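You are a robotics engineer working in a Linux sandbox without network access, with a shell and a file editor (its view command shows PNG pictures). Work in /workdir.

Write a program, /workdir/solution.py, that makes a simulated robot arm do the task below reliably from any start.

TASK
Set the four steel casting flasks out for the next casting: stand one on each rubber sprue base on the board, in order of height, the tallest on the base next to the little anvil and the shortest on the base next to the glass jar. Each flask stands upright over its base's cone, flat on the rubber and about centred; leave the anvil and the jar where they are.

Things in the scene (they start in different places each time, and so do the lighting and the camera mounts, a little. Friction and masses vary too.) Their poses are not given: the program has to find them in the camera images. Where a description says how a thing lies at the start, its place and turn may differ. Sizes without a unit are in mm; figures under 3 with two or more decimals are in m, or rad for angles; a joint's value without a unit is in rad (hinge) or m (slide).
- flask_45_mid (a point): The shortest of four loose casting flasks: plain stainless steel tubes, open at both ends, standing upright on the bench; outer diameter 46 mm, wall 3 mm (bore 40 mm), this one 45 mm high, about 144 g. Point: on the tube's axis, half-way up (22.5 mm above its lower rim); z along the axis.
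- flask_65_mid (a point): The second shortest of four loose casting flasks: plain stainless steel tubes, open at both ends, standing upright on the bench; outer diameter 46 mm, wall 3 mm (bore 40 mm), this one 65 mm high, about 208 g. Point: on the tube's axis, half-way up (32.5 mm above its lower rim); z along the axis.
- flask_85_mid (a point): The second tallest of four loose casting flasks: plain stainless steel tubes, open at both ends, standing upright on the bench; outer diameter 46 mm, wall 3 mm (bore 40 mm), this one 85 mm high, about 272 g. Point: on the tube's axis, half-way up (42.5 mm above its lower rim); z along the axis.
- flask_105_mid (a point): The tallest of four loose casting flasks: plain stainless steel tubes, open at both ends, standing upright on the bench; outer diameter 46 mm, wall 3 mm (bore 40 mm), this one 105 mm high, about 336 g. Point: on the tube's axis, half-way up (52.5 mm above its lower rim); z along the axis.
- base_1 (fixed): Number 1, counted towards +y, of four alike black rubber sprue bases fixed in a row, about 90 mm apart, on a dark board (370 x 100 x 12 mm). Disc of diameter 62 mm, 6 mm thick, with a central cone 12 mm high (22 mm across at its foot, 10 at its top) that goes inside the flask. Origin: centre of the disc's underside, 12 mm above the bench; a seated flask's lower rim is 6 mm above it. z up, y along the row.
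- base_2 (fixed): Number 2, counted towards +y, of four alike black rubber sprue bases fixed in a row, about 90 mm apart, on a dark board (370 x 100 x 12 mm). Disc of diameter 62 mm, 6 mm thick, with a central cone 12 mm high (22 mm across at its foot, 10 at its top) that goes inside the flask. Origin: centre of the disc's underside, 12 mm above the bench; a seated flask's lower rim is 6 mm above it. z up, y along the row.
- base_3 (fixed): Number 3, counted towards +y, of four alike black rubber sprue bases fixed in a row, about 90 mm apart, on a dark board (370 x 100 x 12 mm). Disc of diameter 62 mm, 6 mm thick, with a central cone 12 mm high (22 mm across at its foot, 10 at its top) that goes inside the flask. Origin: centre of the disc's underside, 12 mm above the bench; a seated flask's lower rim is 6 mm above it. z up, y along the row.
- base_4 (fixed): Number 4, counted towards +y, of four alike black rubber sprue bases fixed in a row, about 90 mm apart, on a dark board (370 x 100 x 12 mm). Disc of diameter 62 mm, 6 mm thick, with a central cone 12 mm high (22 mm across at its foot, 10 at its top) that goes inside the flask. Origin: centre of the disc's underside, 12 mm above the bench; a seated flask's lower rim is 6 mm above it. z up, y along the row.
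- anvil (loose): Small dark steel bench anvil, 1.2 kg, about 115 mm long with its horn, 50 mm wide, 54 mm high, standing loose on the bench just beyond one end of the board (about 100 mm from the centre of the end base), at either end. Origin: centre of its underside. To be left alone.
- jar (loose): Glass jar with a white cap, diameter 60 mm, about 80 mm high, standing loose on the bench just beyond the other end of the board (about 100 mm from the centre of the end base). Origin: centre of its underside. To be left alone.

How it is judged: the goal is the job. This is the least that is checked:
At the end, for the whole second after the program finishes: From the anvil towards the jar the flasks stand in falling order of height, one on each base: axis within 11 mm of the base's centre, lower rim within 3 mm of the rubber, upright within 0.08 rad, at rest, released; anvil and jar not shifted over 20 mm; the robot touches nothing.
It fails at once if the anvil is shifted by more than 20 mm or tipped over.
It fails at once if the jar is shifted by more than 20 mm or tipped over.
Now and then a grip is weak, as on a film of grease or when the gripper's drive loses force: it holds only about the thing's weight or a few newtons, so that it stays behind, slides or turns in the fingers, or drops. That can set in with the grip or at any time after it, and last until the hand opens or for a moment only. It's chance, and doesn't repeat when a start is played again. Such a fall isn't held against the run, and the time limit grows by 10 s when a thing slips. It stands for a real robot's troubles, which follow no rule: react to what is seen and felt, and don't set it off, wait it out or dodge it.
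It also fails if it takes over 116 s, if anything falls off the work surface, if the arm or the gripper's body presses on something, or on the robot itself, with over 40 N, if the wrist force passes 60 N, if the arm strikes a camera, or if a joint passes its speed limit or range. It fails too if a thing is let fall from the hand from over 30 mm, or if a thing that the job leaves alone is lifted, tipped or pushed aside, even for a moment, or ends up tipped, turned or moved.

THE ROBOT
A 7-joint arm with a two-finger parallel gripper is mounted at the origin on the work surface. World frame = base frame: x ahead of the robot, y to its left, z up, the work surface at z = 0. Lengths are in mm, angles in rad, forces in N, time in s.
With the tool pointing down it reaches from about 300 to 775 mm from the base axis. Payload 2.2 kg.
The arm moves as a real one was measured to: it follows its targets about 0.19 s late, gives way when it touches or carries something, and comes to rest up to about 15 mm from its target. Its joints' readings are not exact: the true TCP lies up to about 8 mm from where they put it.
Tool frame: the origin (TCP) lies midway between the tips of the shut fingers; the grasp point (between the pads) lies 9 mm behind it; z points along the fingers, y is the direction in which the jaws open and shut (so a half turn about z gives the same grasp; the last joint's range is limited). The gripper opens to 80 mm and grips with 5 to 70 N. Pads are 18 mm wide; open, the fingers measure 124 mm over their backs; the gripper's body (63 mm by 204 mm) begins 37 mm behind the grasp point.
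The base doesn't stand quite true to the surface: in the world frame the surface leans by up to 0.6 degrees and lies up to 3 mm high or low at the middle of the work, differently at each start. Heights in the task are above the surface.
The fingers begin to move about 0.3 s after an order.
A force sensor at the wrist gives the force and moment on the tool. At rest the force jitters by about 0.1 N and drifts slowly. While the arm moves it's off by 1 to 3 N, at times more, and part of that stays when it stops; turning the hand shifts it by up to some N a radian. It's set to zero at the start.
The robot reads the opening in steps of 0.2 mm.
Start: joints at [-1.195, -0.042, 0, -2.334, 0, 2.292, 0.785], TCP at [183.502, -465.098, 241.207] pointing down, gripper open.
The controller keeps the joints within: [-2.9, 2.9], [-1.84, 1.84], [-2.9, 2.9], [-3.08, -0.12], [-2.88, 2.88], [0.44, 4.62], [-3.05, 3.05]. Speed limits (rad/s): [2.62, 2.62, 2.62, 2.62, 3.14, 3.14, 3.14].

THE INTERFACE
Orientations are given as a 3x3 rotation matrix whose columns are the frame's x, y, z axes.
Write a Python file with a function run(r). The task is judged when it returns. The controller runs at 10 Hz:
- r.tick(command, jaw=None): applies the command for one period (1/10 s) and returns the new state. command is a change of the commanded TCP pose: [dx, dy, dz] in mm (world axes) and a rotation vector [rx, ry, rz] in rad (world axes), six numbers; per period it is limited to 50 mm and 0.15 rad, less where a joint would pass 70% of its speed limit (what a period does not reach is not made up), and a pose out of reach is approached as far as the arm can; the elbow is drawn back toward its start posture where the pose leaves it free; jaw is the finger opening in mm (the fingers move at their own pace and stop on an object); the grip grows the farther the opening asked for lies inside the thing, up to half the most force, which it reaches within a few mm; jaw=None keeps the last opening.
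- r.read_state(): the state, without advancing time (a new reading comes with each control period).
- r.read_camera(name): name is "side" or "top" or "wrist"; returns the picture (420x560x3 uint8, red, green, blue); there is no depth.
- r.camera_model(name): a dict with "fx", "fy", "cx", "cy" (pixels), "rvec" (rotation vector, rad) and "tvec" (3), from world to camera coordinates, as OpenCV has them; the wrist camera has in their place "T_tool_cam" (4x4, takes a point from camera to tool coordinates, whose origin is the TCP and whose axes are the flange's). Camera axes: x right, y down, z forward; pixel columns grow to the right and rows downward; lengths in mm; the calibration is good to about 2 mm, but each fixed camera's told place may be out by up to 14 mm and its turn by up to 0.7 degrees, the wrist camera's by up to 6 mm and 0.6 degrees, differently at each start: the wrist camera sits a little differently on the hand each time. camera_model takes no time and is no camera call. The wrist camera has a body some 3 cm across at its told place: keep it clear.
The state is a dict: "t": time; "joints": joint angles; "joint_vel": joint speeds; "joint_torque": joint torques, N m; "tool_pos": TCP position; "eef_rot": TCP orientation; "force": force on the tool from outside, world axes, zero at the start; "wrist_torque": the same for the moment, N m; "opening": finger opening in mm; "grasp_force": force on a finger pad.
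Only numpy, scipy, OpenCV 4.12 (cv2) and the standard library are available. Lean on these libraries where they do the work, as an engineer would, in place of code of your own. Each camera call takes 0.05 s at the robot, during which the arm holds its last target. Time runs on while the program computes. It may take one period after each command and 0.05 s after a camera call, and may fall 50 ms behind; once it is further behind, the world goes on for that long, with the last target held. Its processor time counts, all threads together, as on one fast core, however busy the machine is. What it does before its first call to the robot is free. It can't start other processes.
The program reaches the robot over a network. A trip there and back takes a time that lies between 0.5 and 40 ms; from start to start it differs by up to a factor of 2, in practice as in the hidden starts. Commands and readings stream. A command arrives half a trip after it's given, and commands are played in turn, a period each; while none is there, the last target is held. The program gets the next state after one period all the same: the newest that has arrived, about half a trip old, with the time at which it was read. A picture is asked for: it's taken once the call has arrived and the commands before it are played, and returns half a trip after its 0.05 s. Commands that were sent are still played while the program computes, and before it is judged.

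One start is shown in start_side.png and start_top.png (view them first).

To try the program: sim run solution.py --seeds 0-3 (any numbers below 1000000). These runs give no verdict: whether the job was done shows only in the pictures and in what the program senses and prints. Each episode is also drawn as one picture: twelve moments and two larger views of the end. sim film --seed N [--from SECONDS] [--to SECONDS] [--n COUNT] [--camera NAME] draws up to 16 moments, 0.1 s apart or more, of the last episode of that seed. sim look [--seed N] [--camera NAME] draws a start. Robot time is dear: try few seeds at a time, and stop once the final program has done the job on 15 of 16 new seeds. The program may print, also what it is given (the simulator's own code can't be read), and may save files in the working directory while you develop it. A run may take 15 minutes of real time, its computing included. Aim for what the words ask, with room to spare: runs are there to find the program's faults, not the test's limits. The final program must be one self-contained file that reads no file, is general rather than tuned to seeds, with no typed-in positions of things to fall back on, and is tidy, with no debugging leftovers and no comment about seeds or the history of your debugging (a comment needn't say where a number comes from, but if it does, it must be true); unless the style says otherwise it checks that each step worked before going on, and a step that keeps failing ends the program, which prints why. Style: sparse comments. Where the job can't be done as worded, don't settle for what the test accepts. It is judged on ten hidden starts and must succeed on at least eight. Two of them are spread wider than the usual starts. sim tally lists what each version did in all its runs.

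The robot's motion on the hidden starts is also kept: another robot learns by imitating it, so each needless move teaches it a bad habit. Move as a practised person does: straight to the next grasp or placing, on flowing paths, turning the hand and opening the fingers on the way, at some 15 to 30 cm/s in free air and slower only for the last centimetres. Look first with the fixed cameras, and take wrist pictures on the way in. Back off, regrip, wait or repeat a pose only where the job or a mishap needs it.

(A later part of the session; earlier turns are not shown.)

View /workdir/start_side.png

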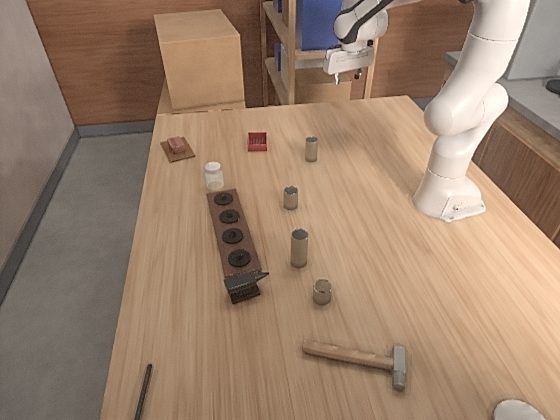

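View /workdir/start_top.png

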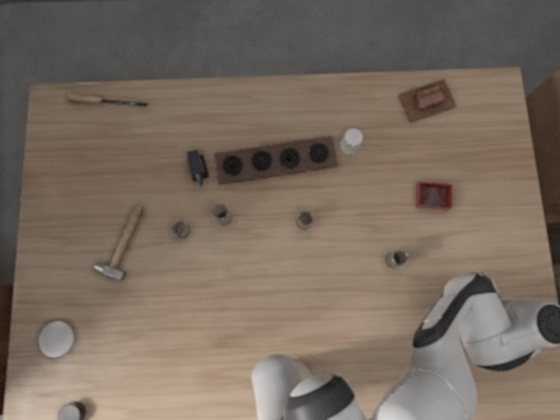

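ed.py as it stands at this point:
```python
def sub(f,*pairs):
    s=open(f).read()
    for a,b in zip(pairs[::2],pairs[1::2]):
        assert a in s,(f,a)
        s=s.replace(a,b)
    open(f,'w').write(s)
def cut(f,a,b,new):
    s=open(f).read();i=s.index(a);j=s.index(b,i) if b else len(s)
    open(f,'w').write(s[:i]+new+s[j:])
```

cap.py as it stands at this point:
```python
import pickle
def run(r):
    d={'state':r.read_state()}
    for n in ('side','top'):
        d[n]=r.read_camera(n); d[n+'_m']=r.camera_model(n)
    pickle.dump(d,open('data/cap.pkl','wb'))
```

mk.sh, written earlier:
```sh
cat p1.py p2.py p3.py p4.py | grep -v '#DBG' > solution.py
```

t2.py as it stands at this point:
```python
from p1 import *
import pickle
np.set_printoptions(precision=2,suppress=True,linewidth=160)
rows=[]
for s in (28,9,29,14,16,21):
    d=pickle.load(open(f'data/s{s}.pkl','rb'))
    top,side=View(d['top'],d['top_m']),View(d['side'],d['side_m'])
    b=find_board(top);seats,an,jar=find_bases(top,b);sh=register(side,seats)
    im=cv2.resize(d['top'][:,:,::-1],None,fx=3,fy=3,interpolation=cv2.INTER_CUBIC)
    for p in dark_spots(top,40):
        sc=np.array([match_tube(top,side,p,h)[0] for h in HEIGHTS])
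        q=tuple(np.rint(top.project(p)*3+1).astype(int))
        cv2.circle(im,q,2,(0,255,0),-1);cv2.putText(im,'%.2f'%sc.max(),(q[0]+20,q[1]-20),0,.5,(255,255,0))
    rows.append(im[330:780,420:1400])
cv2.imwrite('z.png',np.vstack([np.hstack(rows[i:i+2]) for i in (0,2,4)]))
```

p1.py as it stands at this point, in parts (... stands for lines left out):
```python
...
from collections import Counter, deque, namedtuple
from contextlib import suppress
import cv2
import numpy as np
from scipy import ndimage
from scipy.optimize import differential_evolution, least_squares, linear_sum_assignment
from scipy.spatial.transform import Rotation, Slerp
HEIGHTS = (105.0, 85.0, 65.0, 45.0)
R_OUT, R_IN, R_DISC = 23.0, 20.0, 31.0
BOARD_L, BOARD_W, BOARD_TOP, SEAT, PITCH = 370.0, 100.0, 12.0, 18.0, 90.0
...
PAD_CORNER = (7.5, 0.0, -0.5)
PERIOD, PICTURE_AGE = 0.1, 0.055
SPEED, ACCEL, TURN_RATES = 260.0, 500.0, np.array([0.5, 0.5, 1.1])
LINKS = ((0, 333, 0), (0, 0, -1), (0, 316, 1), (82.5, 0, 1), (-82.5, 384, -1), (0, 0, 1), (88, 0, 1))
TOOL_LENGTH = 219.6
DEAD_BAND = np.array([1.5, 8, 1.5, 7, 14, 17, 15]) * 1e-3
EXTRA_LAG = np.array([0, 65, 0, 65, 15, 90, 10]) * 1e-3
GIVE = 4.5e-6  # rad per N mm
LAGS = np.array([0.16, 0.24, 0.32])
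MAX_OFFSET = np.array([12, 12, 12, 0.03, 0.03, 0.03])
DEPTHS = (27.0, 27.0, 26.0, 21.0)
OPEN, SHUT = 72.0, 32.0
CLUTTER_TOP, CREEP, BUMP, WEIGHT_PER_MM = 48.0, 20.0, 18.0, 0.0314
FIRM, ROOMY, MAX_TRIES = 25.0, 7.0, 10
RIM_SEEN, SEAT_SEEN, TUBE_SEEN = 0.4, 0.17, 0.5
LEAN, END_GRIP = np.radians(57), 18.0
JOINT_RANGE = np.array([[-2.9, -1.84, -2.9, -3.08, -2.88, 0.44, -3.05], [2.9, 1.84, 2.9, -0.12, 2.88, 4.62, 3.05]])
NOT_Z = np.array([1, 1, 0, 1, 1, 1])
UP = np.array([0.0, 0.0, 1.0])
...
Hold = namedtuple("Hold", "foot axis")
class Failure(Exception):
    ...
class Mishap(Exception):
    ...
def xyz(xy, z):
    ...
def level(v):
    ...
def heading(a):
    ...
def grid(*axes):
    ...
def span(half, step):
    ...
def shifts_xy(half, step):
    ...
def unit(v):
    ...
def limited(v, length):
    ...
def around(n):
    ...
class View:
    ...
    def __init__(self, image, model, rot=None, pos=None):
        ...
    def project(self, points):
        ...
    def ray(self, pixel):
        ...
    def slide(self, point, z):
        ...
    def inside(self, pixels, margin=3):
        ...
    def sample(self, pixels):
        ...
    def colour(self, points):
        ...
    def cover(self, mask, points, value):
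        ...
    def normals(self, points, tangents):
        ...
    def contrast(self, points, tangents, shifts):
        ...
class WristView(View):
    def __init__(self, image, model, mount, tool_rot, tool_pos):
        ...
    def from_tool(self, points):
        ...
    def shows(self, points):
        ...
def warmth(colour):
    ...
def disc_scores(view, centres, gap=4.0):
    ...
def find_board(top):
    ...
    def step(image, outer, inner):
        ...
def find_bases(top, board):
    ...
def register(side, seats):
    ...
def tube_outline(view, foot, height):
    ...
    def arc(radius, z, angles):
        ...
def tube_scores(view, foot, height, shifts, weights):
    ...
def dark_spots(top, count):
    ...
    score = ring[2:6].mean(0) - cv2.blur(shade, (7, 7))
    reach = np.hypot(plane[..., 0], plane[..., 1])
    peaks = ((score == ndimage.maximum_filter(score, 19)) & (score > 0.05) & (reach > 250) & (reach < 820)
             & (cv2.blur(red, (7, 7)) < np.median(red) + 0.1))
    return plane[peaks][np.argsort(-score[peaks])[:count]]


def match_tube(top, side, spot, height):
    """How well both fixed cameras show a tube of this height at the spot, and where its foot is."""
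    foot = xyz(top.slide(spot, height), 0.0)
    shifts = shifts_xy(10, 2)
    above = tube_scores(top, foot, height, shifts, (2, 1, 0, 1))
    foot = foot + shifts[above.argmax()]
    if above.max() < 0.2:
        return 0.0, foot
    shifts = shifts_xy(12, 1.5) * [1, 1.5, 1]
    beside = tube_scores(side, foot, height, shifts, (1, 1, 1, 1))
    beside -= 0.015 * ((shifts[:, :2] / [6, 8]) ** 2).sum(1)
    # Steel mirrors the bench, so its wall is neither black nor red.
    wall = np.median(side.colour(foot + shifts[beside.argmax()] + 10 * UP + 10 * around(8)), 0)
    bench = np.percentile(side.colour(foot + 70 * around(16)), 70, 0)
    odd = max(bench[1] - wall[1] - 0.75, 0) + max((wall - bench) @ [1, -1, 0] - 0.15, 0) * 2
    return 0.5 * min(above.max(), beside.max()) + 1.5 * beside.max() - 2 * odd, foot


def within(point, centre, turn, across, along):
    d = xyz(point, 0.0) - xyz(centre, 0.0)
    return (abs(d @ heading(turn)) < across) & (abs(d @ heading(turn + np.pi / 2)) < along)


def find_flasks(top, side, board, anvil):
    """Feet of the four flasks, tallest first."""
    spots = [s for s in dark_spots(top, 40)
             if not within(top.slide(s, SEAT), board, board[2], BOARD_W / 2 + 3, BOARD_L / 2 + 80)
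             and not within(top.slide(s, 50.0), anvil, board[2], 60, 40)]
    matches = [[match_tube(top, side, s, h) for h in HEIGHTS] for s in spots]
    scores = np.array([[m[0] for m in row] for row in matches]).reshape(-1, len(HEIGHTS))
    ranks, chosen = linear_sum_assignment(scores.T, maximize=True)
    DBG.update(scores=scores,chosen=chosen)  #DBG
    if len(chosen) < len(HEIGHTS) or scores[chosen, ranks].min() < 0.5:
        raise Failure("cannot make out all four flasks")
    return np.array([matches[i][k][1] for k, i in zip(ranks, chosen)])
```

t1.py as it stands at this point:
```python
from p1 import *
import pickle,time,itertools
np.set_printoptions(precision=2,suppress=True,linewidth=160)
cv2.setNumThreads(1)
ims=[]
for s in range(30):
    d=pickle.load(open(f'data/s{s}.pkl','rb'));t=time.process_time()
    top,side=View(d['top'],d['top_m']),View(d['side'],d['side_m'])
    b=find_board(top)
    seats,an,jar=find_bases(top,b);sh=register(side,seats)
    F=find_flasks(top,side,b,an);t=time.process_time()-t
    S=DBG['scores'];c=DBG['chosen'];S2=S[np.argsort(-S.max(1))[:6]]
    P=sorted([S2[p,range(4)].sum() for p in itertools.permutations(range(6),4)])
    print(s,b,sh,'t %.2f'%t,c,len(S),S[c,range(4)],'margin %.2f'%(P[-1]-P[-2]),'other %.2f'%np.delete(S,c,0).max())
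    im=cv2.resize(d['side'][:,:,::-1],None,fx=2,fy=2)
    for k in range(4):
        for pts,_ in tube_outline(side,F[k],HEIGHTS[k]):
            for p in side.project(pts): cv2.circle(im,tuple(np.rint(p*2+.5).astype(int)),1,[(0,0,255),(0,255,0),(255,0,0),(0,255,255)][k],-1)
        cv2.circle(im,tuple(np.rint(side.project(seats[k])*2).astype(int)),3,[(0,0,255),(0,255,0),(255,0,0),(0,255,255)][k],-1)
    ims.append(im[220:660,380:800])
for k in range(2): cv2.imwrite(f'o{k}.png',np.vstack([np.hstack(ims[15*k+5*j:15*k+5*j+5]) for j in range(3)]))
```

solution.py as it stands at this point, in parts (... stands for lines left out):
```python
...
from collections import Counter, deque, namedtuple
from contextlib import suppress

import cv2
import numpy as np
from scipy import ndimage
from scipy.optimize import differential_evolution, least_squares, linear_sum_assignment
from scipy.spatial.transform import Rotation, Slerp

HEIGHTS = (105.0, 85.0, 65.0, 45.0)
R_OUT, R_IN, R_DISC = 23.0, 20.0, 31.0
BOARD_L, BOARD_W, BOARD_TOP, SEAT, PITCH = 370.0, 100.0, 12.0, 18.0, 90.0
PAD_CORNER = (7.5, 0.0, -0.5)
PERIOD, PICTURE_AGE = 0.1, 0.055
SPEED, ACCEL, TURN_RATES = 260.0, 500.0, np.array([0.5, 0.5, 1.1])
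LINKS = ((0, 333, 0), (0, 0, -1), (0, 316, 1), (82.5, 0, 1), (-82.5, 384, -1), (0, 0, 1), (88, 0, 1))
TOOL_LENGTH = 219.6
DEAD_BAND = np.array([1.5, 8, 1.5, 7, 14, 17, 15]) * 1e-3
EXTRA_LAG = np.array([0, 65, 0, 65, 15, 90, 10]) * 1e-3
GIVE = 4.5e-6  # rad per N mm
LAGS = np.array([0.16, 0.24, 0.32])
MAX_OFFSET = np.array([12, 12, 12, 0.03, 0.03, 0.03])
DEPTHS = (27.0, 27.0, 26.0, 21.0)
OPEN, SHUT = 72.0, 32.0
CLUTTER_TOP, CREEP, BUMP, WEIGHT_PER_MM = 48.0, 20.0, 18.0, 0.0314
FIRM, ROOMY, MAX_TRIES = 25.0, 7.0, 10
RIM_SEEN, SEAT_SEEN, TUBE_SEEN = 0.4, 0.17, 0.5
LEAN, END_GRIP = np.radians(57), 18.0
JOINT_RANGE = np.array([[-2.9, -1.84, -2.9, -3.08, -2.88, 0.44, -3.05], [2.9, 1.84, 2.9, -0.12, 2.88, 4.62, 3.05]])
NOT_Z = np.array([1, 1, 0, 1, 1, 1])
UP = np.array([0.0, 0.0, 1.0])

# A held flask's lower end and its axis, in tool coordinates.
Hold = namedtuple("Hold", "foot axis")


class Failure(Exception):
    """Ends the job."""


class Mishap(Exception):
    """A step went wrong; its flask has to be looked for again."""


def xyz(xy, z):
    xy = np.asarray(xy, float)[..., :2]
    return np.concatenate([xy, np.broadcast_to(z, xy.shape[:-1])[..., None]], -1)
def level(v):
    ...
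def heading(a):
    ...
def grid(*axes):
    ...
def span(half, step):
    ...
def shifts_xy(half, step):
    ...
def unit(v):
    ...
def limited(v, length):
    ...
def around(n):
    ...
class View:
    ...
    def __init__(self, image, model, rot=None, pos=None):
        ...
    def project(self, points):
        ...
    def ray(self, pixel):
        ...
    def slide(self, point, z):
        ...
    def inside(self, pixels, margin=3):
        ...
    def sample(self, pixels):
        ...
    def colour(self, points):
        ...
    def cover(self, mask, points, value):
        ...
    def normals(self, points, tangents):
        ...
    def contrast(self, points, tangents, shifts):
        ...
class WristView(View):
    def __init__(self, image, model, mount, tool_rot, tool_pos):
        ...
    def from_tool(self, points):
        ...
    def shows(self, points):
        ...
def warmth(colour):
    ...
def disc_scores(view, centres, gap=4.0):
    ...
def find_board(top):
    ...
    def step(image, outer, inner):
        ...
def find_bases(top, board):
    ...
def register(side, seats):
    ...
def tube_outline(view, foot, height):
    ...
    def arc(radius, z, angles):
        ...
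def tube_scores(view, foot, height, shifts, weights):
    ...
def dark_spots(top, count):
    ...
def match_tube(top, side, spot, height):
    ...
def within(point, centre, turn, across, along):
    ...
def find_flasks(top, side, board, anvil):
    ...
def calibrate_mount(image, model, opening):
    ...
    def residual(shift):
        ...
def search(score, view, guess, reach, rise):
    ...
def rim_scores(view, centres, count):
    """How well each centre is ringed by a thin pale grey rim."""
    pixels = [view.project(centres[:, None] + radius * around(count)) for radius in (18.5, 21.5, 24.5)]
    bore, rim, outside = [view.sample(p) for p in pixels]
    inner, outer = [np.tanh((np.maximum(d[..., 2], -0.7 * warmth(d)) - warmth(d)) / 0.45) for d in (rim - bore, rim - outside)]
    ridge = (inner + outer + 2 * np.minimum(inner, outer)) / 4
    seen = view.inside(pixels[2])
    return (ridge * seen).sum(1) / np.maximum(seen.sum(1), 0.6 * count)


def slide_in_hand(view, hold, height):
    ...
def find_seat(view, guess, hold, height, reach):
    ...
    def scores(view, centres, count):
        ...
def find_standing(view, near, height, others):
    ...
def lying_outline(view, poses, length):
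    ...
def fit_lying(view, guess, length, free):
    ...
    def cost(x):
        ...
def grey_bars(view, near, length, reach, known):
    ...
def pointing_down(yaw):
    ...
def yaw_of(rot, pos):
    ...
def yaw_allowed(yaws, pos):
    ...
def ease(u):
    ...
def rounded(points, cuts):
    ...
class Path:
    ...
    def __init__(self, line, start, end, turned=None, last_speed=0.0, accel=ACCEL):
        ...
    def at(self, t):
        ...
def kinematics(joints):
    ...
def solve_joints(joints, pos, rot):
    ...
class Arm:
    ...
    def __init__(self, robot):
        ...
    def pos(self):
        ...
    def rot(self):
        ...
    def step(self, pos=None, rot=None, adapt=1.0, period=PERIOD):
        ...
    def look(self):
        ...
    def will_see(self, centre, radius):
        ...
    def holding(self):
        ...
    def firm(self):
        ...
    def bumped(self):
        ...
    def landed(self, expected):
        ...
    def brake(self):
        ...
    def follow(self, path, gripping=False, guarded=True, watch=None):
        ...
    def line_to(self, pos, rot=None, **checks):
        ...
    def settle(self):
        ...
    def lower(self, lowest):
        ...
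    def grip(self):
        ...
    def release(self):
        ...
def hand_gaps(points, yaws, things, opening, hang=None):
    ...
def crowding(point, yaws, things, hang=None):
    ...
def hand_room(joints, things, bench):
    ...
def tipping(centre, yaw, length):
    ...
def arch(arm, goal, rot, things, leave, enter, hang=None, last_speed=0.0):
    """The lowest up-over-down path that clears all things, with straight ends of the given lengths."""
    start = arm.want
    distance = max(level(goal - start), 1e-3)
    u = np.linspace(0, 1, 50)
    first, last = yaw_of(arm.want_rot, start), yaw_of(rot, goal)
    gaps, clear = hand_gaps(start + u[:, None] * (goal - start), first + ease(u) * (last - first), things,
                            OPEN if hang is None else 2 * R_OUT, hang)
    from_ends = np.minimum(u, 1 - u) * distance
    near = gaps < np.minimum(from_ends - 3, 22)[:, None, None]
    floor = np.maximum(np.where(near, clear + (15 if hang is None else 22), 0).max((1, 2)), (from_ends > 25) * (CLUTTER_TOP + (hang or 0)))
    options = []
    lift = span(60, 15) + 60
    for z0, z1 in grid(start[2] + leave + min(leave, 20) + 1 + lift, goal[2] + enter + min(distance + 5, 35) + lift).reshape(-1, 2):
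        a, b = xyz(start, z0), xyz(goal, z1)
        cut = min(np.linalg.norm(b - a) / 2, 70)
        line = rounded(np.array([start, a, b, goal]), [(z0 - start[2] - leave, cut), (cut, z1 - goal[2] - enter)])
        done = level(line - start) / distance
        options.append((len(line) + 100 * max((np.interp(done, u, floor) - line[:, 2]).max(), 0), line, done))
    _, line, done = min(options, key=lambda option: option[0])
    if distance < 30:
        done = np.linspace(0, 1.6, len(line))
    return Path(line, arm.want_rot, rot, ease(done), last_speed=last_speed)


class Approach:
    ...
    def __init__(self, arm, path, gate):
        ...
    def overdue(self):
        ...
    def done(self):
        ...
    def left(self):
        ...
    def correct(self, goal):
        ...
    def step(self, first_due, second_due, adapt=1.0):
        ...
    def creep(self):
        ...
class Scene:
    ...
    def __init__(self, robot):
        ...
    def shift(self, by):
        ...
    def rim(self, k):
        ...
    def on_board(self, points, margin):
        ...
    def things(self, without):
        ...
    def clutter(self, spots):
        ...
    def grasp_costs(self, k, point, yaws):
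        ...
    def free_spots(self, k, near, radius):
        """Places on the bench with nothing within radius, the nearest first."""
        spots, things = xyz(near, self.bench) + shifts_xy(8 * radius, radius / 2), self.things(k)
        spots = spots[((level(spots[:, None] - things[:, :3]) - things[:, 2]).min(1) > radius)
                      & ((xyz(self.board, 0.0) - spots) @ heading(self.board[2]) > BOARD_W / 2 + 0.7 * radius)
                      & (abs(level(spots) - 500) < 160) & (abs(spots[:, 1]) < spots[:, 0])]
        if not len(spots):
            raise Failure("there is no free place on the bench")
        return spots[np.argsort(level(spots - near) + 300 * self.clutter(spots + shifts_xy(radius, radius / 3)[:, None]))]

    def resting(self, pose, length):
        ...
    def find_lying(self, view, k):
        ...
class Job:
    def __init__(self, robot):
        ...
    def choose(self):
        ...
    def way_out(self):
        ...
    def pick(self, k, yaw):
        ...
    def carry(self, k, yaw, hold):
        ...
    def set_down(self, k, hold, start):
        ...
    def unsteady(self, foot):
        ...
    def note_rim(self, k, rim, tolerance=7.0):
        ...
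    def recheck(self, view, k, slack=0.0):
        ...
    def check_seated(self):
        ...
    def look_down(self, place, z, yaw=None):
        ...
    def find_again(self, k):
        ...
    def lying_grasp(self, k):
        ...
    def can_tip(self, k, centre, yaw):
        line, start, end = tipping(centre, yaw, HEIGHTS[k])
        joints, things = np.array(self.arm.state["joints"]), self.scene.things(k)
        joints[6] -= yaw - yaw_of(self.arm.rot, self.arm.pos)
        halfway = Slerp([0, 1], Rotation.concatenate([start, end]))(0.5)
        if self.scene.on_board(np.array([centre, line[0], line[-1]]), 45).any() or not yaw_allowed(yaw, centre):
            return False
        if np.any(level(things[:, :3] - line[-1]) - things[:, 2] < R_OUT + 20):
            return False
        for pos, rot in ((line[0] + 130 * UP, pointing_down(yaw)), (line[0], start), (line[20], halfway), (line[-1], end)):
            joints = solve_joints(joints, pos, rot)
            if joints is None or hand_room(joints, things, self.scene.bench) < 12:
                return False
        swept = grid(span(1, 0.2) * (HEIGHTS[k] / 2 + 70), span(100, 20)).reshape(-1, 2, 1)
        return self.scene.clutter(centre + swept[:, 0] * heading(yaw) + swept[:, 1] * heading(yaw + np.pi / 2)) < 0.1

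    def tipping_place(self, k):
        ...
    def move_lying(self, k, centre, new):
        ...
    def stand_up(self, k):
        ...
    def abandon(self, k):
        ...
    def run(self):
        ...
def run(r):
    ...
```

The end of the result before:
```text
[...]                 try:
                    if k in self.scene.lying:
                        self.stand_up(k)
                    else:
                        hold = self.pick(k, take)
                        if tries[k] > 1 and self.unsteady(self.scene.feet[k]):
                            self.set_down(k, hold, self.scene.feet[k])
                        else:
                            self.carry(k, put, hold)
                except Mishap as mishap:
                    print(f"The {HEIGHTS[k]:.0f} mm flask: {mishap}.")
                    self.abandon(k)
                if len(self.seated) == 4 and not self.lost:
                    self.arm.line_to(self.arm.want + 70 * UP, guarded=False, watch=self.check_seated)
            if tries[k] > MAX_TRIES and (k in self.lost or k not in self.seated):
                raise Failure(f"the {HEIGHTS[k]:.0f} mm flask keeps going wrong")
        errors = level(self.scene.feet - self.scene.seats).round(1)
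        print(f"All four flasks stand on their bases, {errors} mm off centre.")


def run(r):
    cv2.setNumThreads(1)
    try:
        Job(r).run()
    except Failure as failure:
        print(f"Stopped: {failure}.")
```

```bash
cd /workdir; python3 - <<'E'
from ed import *
cut('p1.py',"HEIGHTS =","# A held","""HEIGHTS = (105.0, 85.0, 65.0, 45.0)
R_OUT, R_IN, R_DISC = 23.0, 20.0, 31.0
WEIGHT_PER_MM = 0.0314
BOARD_L, BOARD_W, BOARD_TOP, SEAT, PITCH = 370.0, 100.0, 12.0, 18.0, 90.0
CLUTTER_TOP = 48.0

# Denavit-Hartenberg a, d and twist in quarter turns.
LINKS = ((0, 333, 0), (0, 0, -1), (0, 316, 1), (82.5, 0, 1), (-82.5, 384, -1), (0, 0, 1), (88, 0, 1))
TOOL_LENGTH = 219.6
JOINT_RANGE = np.array([[-2.9, -1.84, -2.9, -3.08, -2.88, 0.44, -3.05], [2.9, 1.84, 2.9, -0.12, 2.88, 4.62, 3.05]])
PAD_CORNER = (7.5, 0.0, -0.5)

# How the joints trail their targets: rad, s, s, rad per N mm.
DEAD_BAND = np.array([1.5, 8, 1.5, 7, 14, 17, 15]) * 1e-3
LAGS = np.array([0.16, 0.24, 0.32])
EXTRA_LAG = np.array([0, 65, 0, 65, 15, 90, 10]) * 1e-3
GIVE = 4.5e-6

PERIOD, PICTURE_AGE = 0.1, 0.055
SPEED, CREEP, ACCEL, TURN_RATES = 260.0, 20.0, 500.0, np.array([0.5, 0.5, 1.1])
MAX_OFFSET = np.array([12, 12, 12, 0.03, 0.03, 0.03])
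OPEN, SHUT = 72.0, 32.0
DEPTHS = (27.0, 27.0, 26.0, 21.0)  # fingertips below the upper rim
LEAN, END_GRIP = np.radians(57), 18.0  # grasp for tipping up a fallen flask
FIRM, BUMP = 25.0, 18.0  # N on a pad, N at the wrist
RIM_SEEN, SEAT_SEEN, TUBE_SEEN = 0.4, 0.17, 0.5
ROOMY, MAX_TRIES = 7.0, 10

NOT_Z = np.array([1, 1, 0, 1, 1, 1])
UP = np.array([0.0, 0.0, 1.0])

""")
cut('p1.py',"    def ray(","    def slide","")
sub('p2.py'," / 0.45) for d in"," / 0.45)\n                    for d in")
sub('p4.py',"""        for pos, rot in ((line[0] + 130 * UP, pointing_down(yaw)), (line[0], start), (line[20], halfway), (line[-1], end)):""",
"""        poses = (line[0] + 130 * UP, pointing_down(yaw)), (line[0], start), (line[20], halfway), (line[-1], end)
        for pos, rot in poses:""",
"""    floor = np.maximum(np.where(near, clear + (15 if hang is None else 22), 0).max((1, 2)), (from_ends > 25) * (CLUTTER_TOP + (hang or 0)))""",
"""    floor = np.where(near, clear + (15 if hang is None else 22), 0).max((1, 2))
    floor = np.maximum(floor, (from_ends > 25) * (CLUTTER_TOP + (hang or 0)))""",
"""    for z0, z1 in grid(start[2] + leave + min(leave, 20) + 1 + lift, goal[2] + enter + min(distance + 5, 35) + lift).reshape(-1, 2):""",
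"""    corners = grid(start[2] + leave + min(leave, 20) + 1 + lift, goal[2] + enter + min(distance + 5, 35) + lift)
    for z0, z1 in corners.reshape(-1, 2):""",
"""        return spots[np.argsort(level(spots - near) + 300 * self.clutter(spots + shifts_xy(radius, radius / 3)[:, None]))]""",
"""        clutter = self.clutter(spots + shifts_xy(radius, radius / 3)[:, None])
        return spots[np.argsort(level(spots - near) + 300 * clutter)]""")
sub('t1.py',"range(30)","range(30,60)")
E
bash mk.sh; python3 -m pyflakes solution.py; for s in $(seq 30 59); do sim run cap.py --seeds $s >/dev/null; mv data/cap.pkl data/s$s.pkl; done; OMP_NUM_THREADS=1 python3 t1.py
```

View /workdir/o0.png

```text
Traceback (most recent call last):
  File "/workdir/t1.py", line 11, in <module>
    F=find_flasks(top,side,b,an);t=time.process_time()-t
  File "/workdir/p1.py", line 281, in find_flasks
    DBG.update(scores=scores,chosen=chosen)  #DBG
    ^^^
NameError: name 'DBG' is not defined
```

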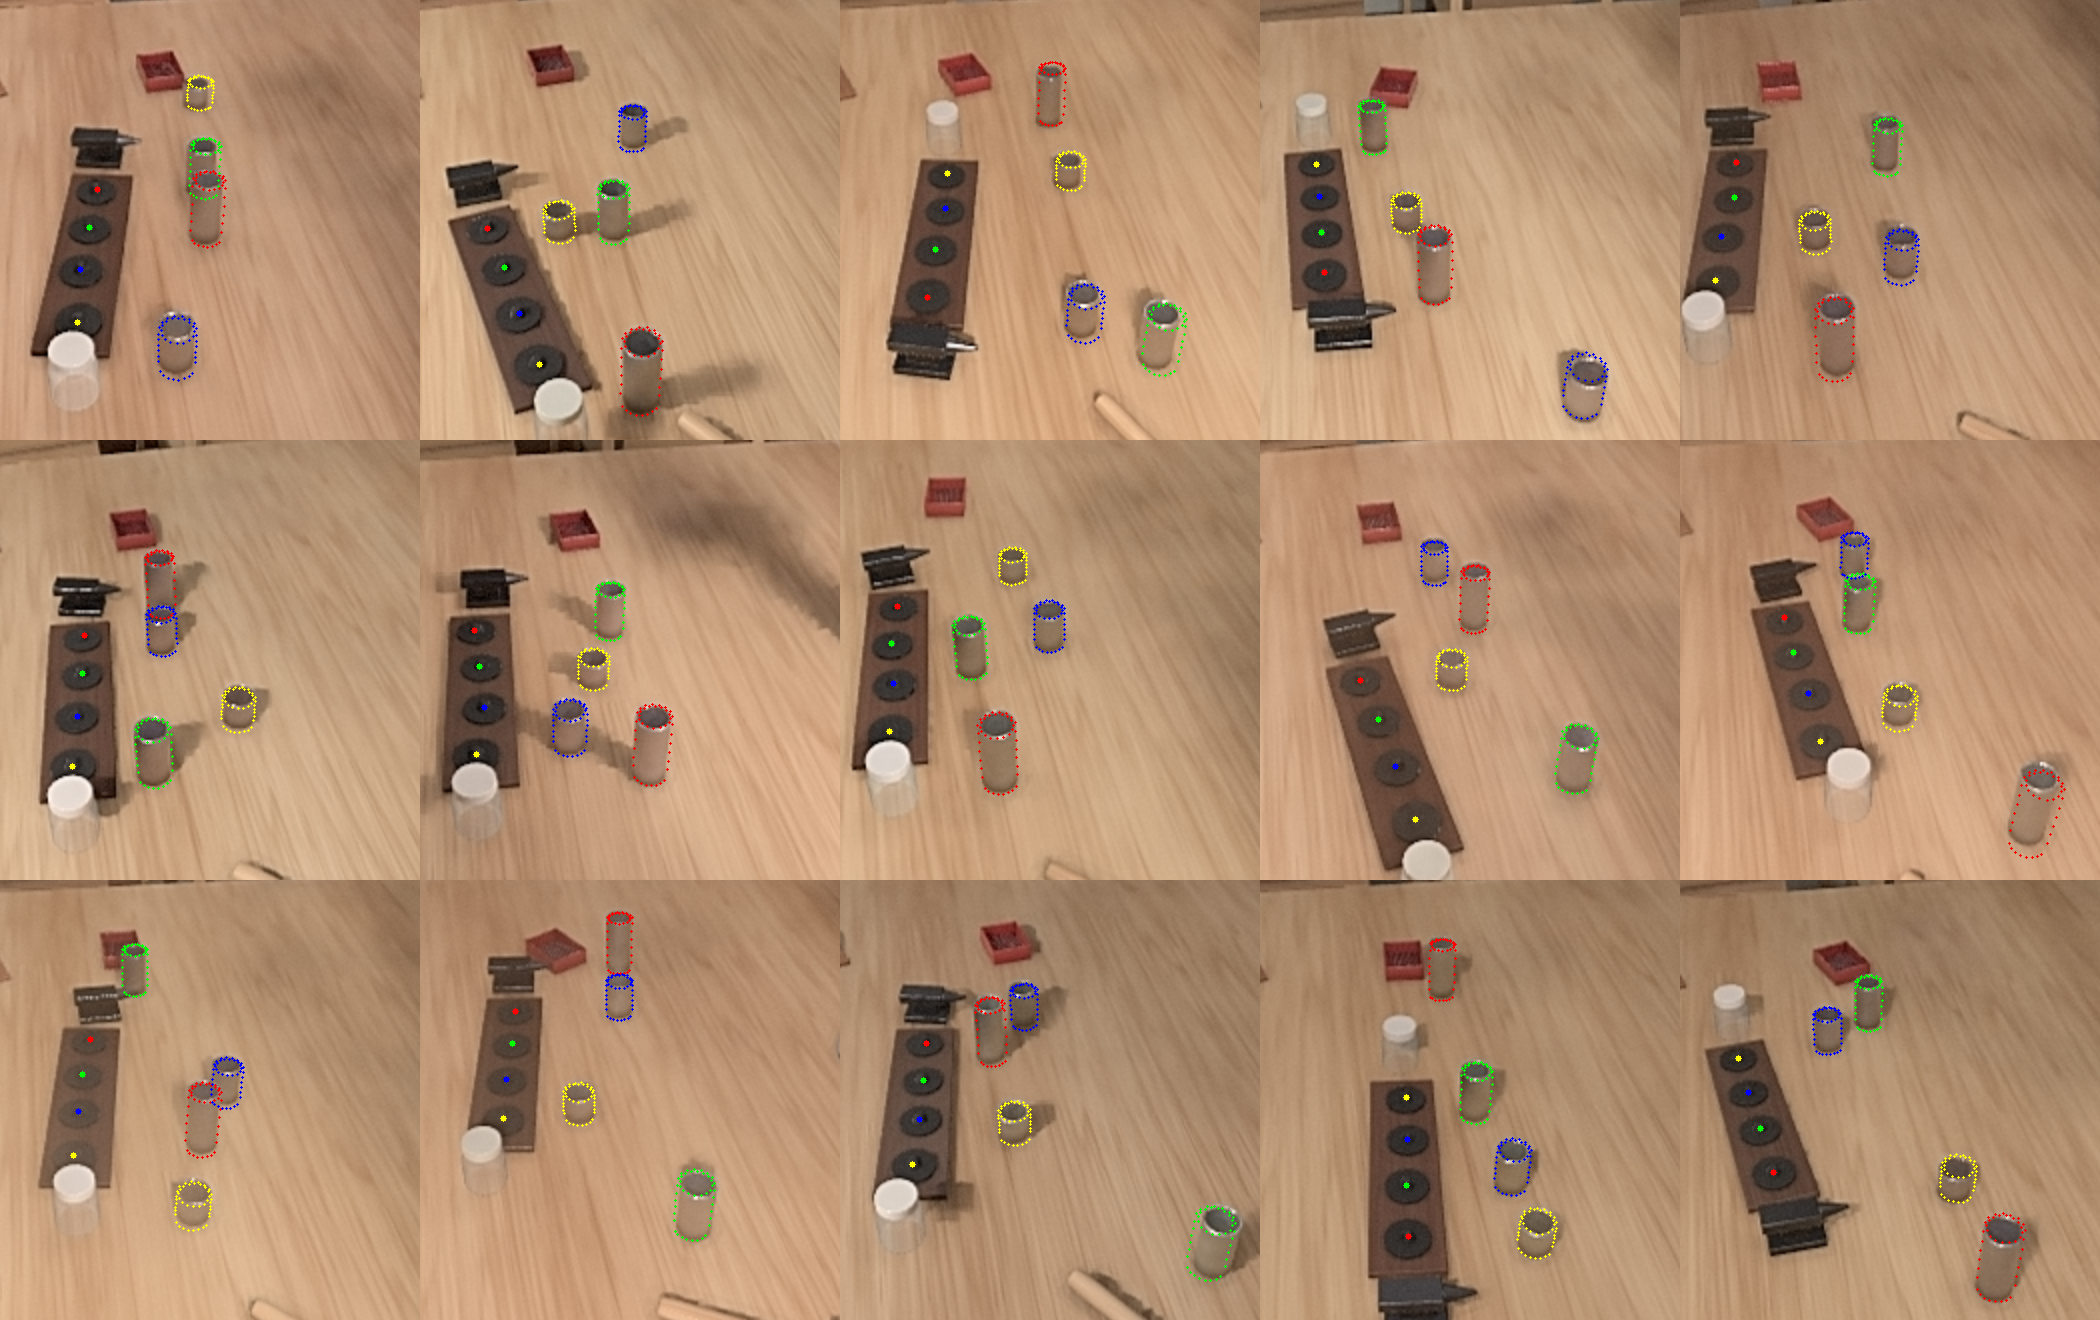

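```bash
cd /workdir; sed -i 's/^UP = np.*/&\nDBG,LOG,PICS={},[],[]  #DBG/' p1.py; OMP_NUM_THREADS=1 python3 t1.py
```

```text
30 [594.   -54.     0.06] [26. -6.  0.] t 0.36 [1 2 4 7] 19 [0.96 1.27 1.13 0.89] margin 0.20 other 0.69
31 [636.    66.    -0.02] [-26. -14.   0.] t 0.34 [1 3 0 4] 20 [1.07 0.83 1.17 1.1 ] margin 0.20 other 0.71
32 [654.   138.    -0.06] [  3. -16.   0.] t 0.37 [1 4 2 5] 20 [1.39 0.92 1.42 1.37] margin 0.12 other 0.80
33 [654.   54.   -0.1] [-6. 16.  0.] t 0.34 [6 0 3 5] 20 [1.31 1.23 1.44 1.41] margin 0.82 other 0.59
34 [660.    78.     0.06] [-4. 17.  0.] t 0.35 [3 4 1 6] 15 [1.16 1.41 1.46 1.02] margin 0.55 other 0.76
35 [654.    60.     0.18] [-7. 14.  0.] t 0.38 [4 1 2 5] 21 [1.49 1.47 1.31 1.52] margin 0.75 other 0.58
36 [672.    60.    -0.06] [-1. -2.  0.] t 0.36 [1 4 3 2] 18 [1.5  1.43 1.52 1.42] margin 0.52 other 0.90
37 [672.  -72.    0.1] [-2. -5.  0.] t 0.29 [6 0 1 2] 15 [1.48 1.55 1.54 1.43] margin 1.15 other 0.28
38 [684.    84.     0.06] [-13.   0.   0.] t 0.37 [0 2 1 3] 20 [1.44 1.43 1.3  1.35] margin 0.90 other 0.41
39 [642.   -42.    -0.06] [ 3. -5.  0.] t 0.33 [7 0 2 4] 18 [1.14 1.04 1.19 1.3 ] margin 0.49 other 0.47
40 [636.   -48.    -0.18] [19. 11.  0.] t 0.29 [3 2 5 7] 17 [1.59 1.58 1.5  1.52] margin 0.90 other 0.32
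41 [660.    30.     0.14] [ 10. -35.   0.] t 0.38 [5 1 0 4] 18 [1.31 1.07 1.08 1.45] margin 0.61 other 0.47
42 [630.   -84.     0.06] [1. 9. 0.] t 0.36 [0 4 1 2] 19 [1.53 1.54 1.48 1.59] margin 0.83 other 0.68
43 [636.   -42.     0.14] [-3. -9.  0.] t 0.35 [2 3 1 4] 18 [1.65 1.58 1.51 1.68] margin 0.91 other 0.66
44 [600.     0.     0.18] [-5. -9.  0.] t 0.33 [1 0 8 2] 17 [1.12 1.21 1.18 0.94] margin 0.54 other 0.47
45 [690.    60.     0.14] [-9. 23.  0.] t 0.36 [1 3 2 4] 21 [1.56 1.53 1.46 1.38] margin 0.92 other 0.46
46 [678.    36.     0.06] [ 7. 15.  0.] t 0.35 [0 1 5 2] 18 [1.47 1.49 1.31 1.11] margin 0.21 other 0.90
Traceback (most recent call last):
  File "/workdir/t1.py", line 11, in <module>
    F=find_flasks(top,side,b,an);t=time.process_time()-t
  File "/workdir/p1.py", line 284, in find_flasks
    raise Failure("cannot make out all four flasks")
p1.Failure: cannot make out all four flasks
```

```bash
cd /workdir; cat > t2.py <<'E'
from p1 import *
import pickle,sys
np.set_printoptions(precision=2,suppress=True,linewidth=160)
rows=[]
for s in sys.argv[1:]:
    d=pickle.load(open(f'data/s{s}.pkl','rb'))
    top,side=View(d['top'],d['top_m']),View(d['side'],d['side_m'])
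    b=find_board(top);seats,an,jar=find_bases(top,b);sh=register(side,seats);print(s,b,sh)
    im,i2=[cv2.resize(d[n][:,:,::-1],None,fx=3,fy=3,interpolation=cv2.INTER_CUBIC) for n in('top','side')]
    px=lambda v,p:tuple(np.rint(v.project(p)*3+1).astype(int))
    for p in dark_spots(top,40):
        M=[match_tube(top,side,p,h) for h in HEIGHTS];sc=np.array([m[0] for m in M]);q=px(top,p)
        cv2.circle(im,q,2,(0,255,0),-1);cv2.putText(im,'%.2f'%sc.max(),(q[0]+20,q[1]-20),0,.5,(255,255,0))
        if sc.max()>.6 and p[0]<b[0]-90:
            k=sc.argmax();print('  ',M[k][1],sc)
            for pts,_ in tube_outline(side,M[k][1],HEIGHTS[k]):
                for q in pts:cv2.circle(i2,px(side,q),1,(0,255,0),-1)
    for p in seats:cv2.circle(i2,px(side,p),2,(0,0,255),-1);cv2.circle(im,px(top,p),2,(0,0,255),-1)
    rows.append(np.hstack([im[330:900,400:1400],i2[380:950,550:1150]]))
cv2.imwrite('z.png',np.vstack(rows))
E
python3 t2.py 47 32 31
```

View /workdir/z.png

```text
47 [666.    96.    -0.14] [-23.   5.   0.]
   [ 380.82 -300.44    0.  ] [0.51 0.68 1.38 1.14]
   [430.79 -57.49   0.  ] [0.68 1.41 1.17 0.9 ]
   [499.17  81.85   0.  ] [0.51 0.56 0.65 1.19]
   [443.34 334.64   0.  ] [0.32 0.85 0.89 0.59]
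32 [654.   138.    -0.06] [  3. -16.   0.]
   [422.02 334.08   0.  ] [1.39 0.76 0.65 0.5 ]
   [501.91  32.14   0.  ] [0.57 0.66 1.42 0.76]
   [ 521.71 -265.29    0.  ] [0.96 0.92 0.8  0.72]
   [395.21 192.16   0.  ] [0.52 0.58 0.81 1.37]
   [412.77 236.13   0.  ] [0.72 0.8  0.53 0.31]
31 [636.    66.    -0.02] [-26. -14.   0.]
   [475.84 -84.78   0.  ] [0.42 0.62 1.17 0.7 ]
   [460.67 283.49   0.  ] [1.07 0.69 0.59 0.42]
   [ 517.84 -249.88    0.  ] [0.68 0.83 0.75 0.72]
   [499.99 151.18   0.  ] [0.39 0.55 0.74 1.1 ]
   [ 504.   -377.16    0.  ] [0.21 0.45 0.71 0.69]
   [ 505.94 -325.31    0.  ] [0.4  0.63 0.49 0.4 ]
```

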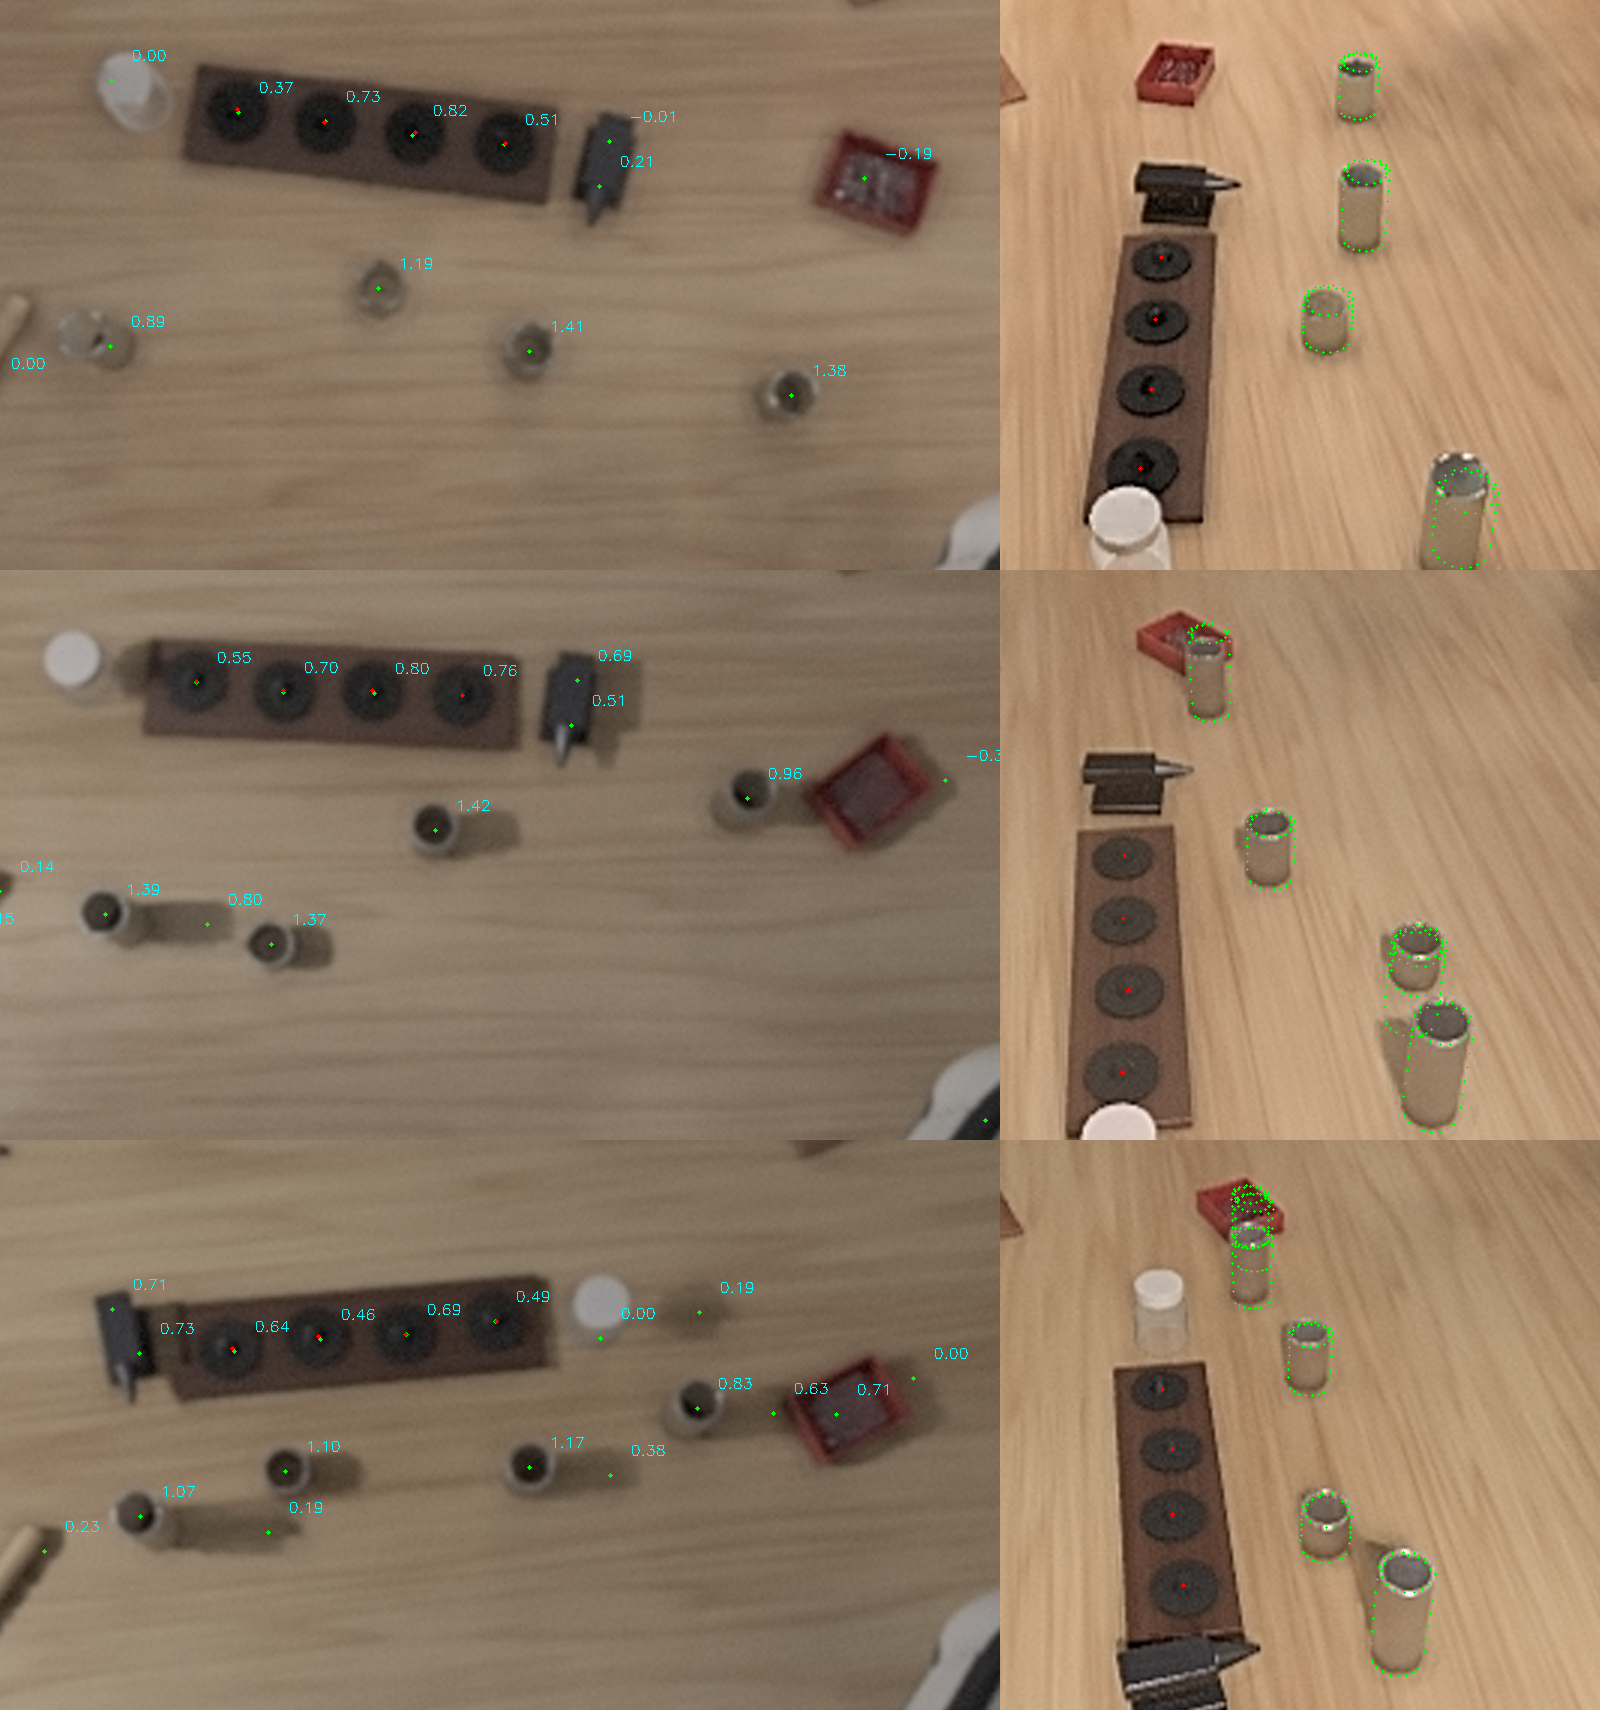

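```bash
cd /workdir; cp p1.py p1_old.py; python3 - <<'E'
from ed import *
cut('p1.py',"def match_tube","def within",'''def rim_greyness(view, rims):
    """How much greyer than the bench around them the rims are; a shadow is not."""
    bench = np.median(warmth(view.colour(rims.mean(0) + shifts_xy(100, 20))))
    return np.clip(1 - warmth(view.colour(rims[:, None] + 21.5 * around(16))) / bench, -0.5, 0.5).mean(1)


def match_tube(top, side, spot, height):
    """How well both fixed cameras show a tube of this height near the spot, and where its foot is."""
    foot, shifts = xyz(top.slide(spot, 0.6 * height), 0.0), shifts_xy(32, 2)
    rims = foot + height * UP + shifts
    grey = rim_greyness(top, rims)
    above = tube_scores(top, foot, height, shifts, (2, 1, 0, 1))
    above = 0.6 * above + np.minimum(grey, above)
    if above.max() < 0.2:
        return 0.0, foot
    beside = tube_scores(side, foot, height, shifts, (1, 1, 1, 1)) + 0.5 * rim_greyness(side, rims)
    # The two cameras disagree by some mm.
    slack = -0.015 * ((grid(span(12, 2), span(18, 2)) / [6, 8]) ** 2).sum(-1)
    near = ndimage.grey_dilation(beside.reshape(len(span(32, 2)), -1), structure=slack, mode="constant")
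    scores = above + near.ravel()
    foot = foot + shifts[scores.argmax()]
    # Steel mirrors the bench, so its wall is neither black nor red.
    wall = np.median(side.colour(foot + 10 * UP + 10 * around(8)), 0)
    bench = np.percentile(side.colour(foot + 70 * around(16)), 70, 0)
    odd = max(bench[1] - wall[1] - 0.75, 0) + max((wall - bench) @ [1, -1, 0] - 0.15, 0) * 2
    return scores.max() - 2 * odd, foot


''')
sub('p1.py',"min() < 0.5","min() < 0.7")
E
cat > t10.py <<'E'
from p1 import *
import p1_old as O,pickle,time,itertools
np.set_printoptions(precision=2,suppress=True,linewidth=160);cv2.setNumThreads(1)
for s in range(60):
    d=pickle.load(open(f'data/s{s}.pkl','rb'));t=time.process_time()
    top,side=View(d['top'],d['top_m']),View(d['side'],d['side_m'])
    b=find_board(top);seats,an,jar=find_bases(top,b);sh=register(side,seats)
    F=find_flasks(top,side,b,an);t=time.process_time()-t
    try:e=level(F-O.find_flasks(top,side,b,an)).max()
    except O.Failure:e=-1
    S=DBG['scores'];c=DBG['chosen'];S2=S[np.argsort(-S.max(1))[:6]]
    P=sorted([S2[p,range(4)].sum() for p in itertools.permutations(range(len(S2)),4)])
    print(s,'t %.2f'%t,S[c,range(4)],'margin %.2f'%(P[-1]-P[-2]),'other %.2f'%np.delete(S,c,0).max(initial=0),'moved %.0f'%e)
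E
OMP_NUM_THREADS=1 python3 t10.py
```

```text
0 t 0.69 [1.54 1.49 1.47 1.55] margin 0.40 other 0.97 moved 3
1 t 0.80 [1.7  1.73 1.69 1.68] margin 0.60 other 0.96 moved 3
2 t 0.94 [1.63 1.51 1.54 1.58] margin 0.44 other 0.94 moved 2
3 t 0.94 [1.66 1.61 1.58 1.55] margin 0.41 other 0.92 moved 2
4 t 0.79 [1.47 1.69 1.53 1.57] margin 0.55 other 0.98 moved 1
5 t 0.73 [1.65 1.75 1.55 1.55] margin 0.52 other 0.92 moved 5
6 t 0.81 [1.6  1.53 1.43 1.41] margin 0.56 other 0.87 moved 2
7 t 0.72 [1.63 1.74 1.6  1.53] margin 0.65 other 0.97 moved 1
8 t 0.74 [1.62 1.63 1.51 1.34] margin 0.49 other 0.86 moved 2
9 t 0.91 [1.42 1.51 1.44 1.5 ] margin 0.28 other 0.90 moved 2
10 t 0.66 [1.37 1.38 1.36 1.18] margin 0.31 other 0.90 moved 2
11 t 0.74 [1.5  1.54 1.52 1.43] margin 0.51 other 0.91 moved 2
12 t 1.01 [1.6  1.65 1.67 1.56] margin 0.50 other 0.83 moved 2
13 t 0.80 [1.49 1.61 1.64 1.6 ] margin 0.61 other 0.98 moved 5
14 t 0.72 [1.73 1.69 1.78 1.64] margin 0.66 other 0.87 moved 5
15 t 0.85 [1.55 1.52 1.5  1.42] margin 0.54 other 0.91 moved 4
16 t 0.80 [1.62 1.68 1.66 1.61] margin 0.45 other 0.92 moved 2
17 t 0.82 [1.56 1.6  1.53 1.23] margin 0.44 other 0.87 moved 1
18 t 0.90 [1.78 1.57 1.7  1.6 ] margin 0.63 other 0.95 moved 1
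19 t 0.84 [1.51 1.43 1.64 1.58] margin 0.52 other 0.94 moved 3
20 t 0.88 [1.6  1.63 1.63 1.35] margin 0.43 other 0.92 moved 2
21 t 0.90 [1.56 1.62 1.63 1.69] margin 0.69 other 1.00 moved 2
22 t 0.72 [1.63 1.62 1.67 1.52] margin 0.57 other 0.95 moved 1
23 t 0.81 [1.72 1.77 1.66 1.59] margin 0.56 other 0.89 moved 2
24 t 0.81 [1.39 1.7  1.6  1.45] margin 0.48 other 0.88 moved 1
25 t 0.84 [1.48 1.51 1.47 1.34] margin 0.56 other 0.79 moved 4
26 t 0.78 [1.63 1.69 1.64 1.63] margin 0.58 other 0.87 moved 2
27 t 0.80 [1.63 1.67 1.4  1.45] margin 0.49 other 0.97 moved 3
28 t 0.71 [1.54 1.55 1.45 1.07] margin 0.20 other 0.90 moved 4
29 t 0.80 [1.56 1.57 1.43 1.48] margin 0.44 other 0.91 moved 2
30 t 0.93 [1.47 1.55 1.44 1.33] margin 0.30 other 0.92 moved 3
31 t 0.79 [1.56 1.34 1.56 1.46] margin 0.40 other 0.97 moved 1
32 t 0.80 [1.7  1.32 1.64 1.57] margin 0.44 other 0.94 moved 2
33 t 0.82 [1.52 1.55 1.53 1.51] margin 0.61 other 0.91 moved 2
34 t 0.68 [1.29 1.42 1.43 1.02] margin 0.23 other 0.86 moved 2
35 t 0.97 [1.67 1.68 1.6  1.65] margin 0.57 other 0.89 moved 3
36 t 0.80 [1.67 1.58 1.65 1.55] margin 0.62 other 0.85 moved 4
37 t 0.74 [1.59 1.65 1.71 1.54] margin 0.70 other 0.84 moved 2
38 t 0.90 [1.63 1.63 1.52 1.54] margin 0.58 other 0.79 moved 1
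39 t 0.88 [1.62 1.56 1.6  1.55] margin 0.40 other 0.88 moved 4
40 t 0.78 [1.71 1.64 1.58 1.47] margin 0.58 other 0.87 moved 1
41 t 0.79 [1.42 1.55 1.48 1.48] margin 0.46 other 0.83 moved 3
42 t 0.84 [1.59 1.55 1.6  1.54] margin 0.60 other 0.94 moved 1
43 t 0.83 [1.76 1.68 1.75 1.62] margin 0.59 other 0.92 moved 2
44 t 0.80 [1.47 1.55 1.42 1.46] margin 0.51 other 0.89 moved 3
45 t 0.91 [1.78 1.69 1.69 1.49] margin 0.58 other 0.93 moved 3
46 t 0.79 [1.61 1.53 1.51 1.28] margin 0.34 other 0.91 moved 1
47 t 0.72 [1.2  1.54 1.53 1.18] margin 0.24 other 0.96 moved -1
48 t 0.85 [1.74 1.67 1.58 1.48] margin 0.62 other 0.86 moved 3
49 t 0.93 [1.38 1.45 1.49 1.43] margin 0.46 other 0.92 moved 2
50 t 0.92 [1.38 1.33 1.5  1.23] margin 0.34 other 0.93 moved 3
51 t 0.70 [1.73 1.73 1.62 1.6 ] margin 0.64 other 0.93 moved 2
52 t 0.68 [1.64 1.6  1.5  1.65] margin 0.52 other 0.91 moved 2
53 t 0.86 [1.74 1.71 1.68 1.58] margin 0.62 other 0.94 moved 6
54 t 0.75 [1.45 1.46 1.56 1.31] margin 0.43 other 0.95 moved 3
55 t 0.69 [1.57 1.46 1.51 1.47] margin 0.54 other 0.88 moved 2
56 t 0.87 [1.64 1.65 1.7  1.63] margin 0.18 other 1.46 moved 2
57 t 0.73 [1.66 1.67 1.71 1.71] margin 0.53 other 0.90 moved 2
58 t 0.83 [1.63 1.69 1.69 1.57] margin 0.70 other 0.77 moved 3
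59 t 0.89 [1.73 1.8  1.62 1.5 ] margin 0.61 other 0.89 moved 4
```

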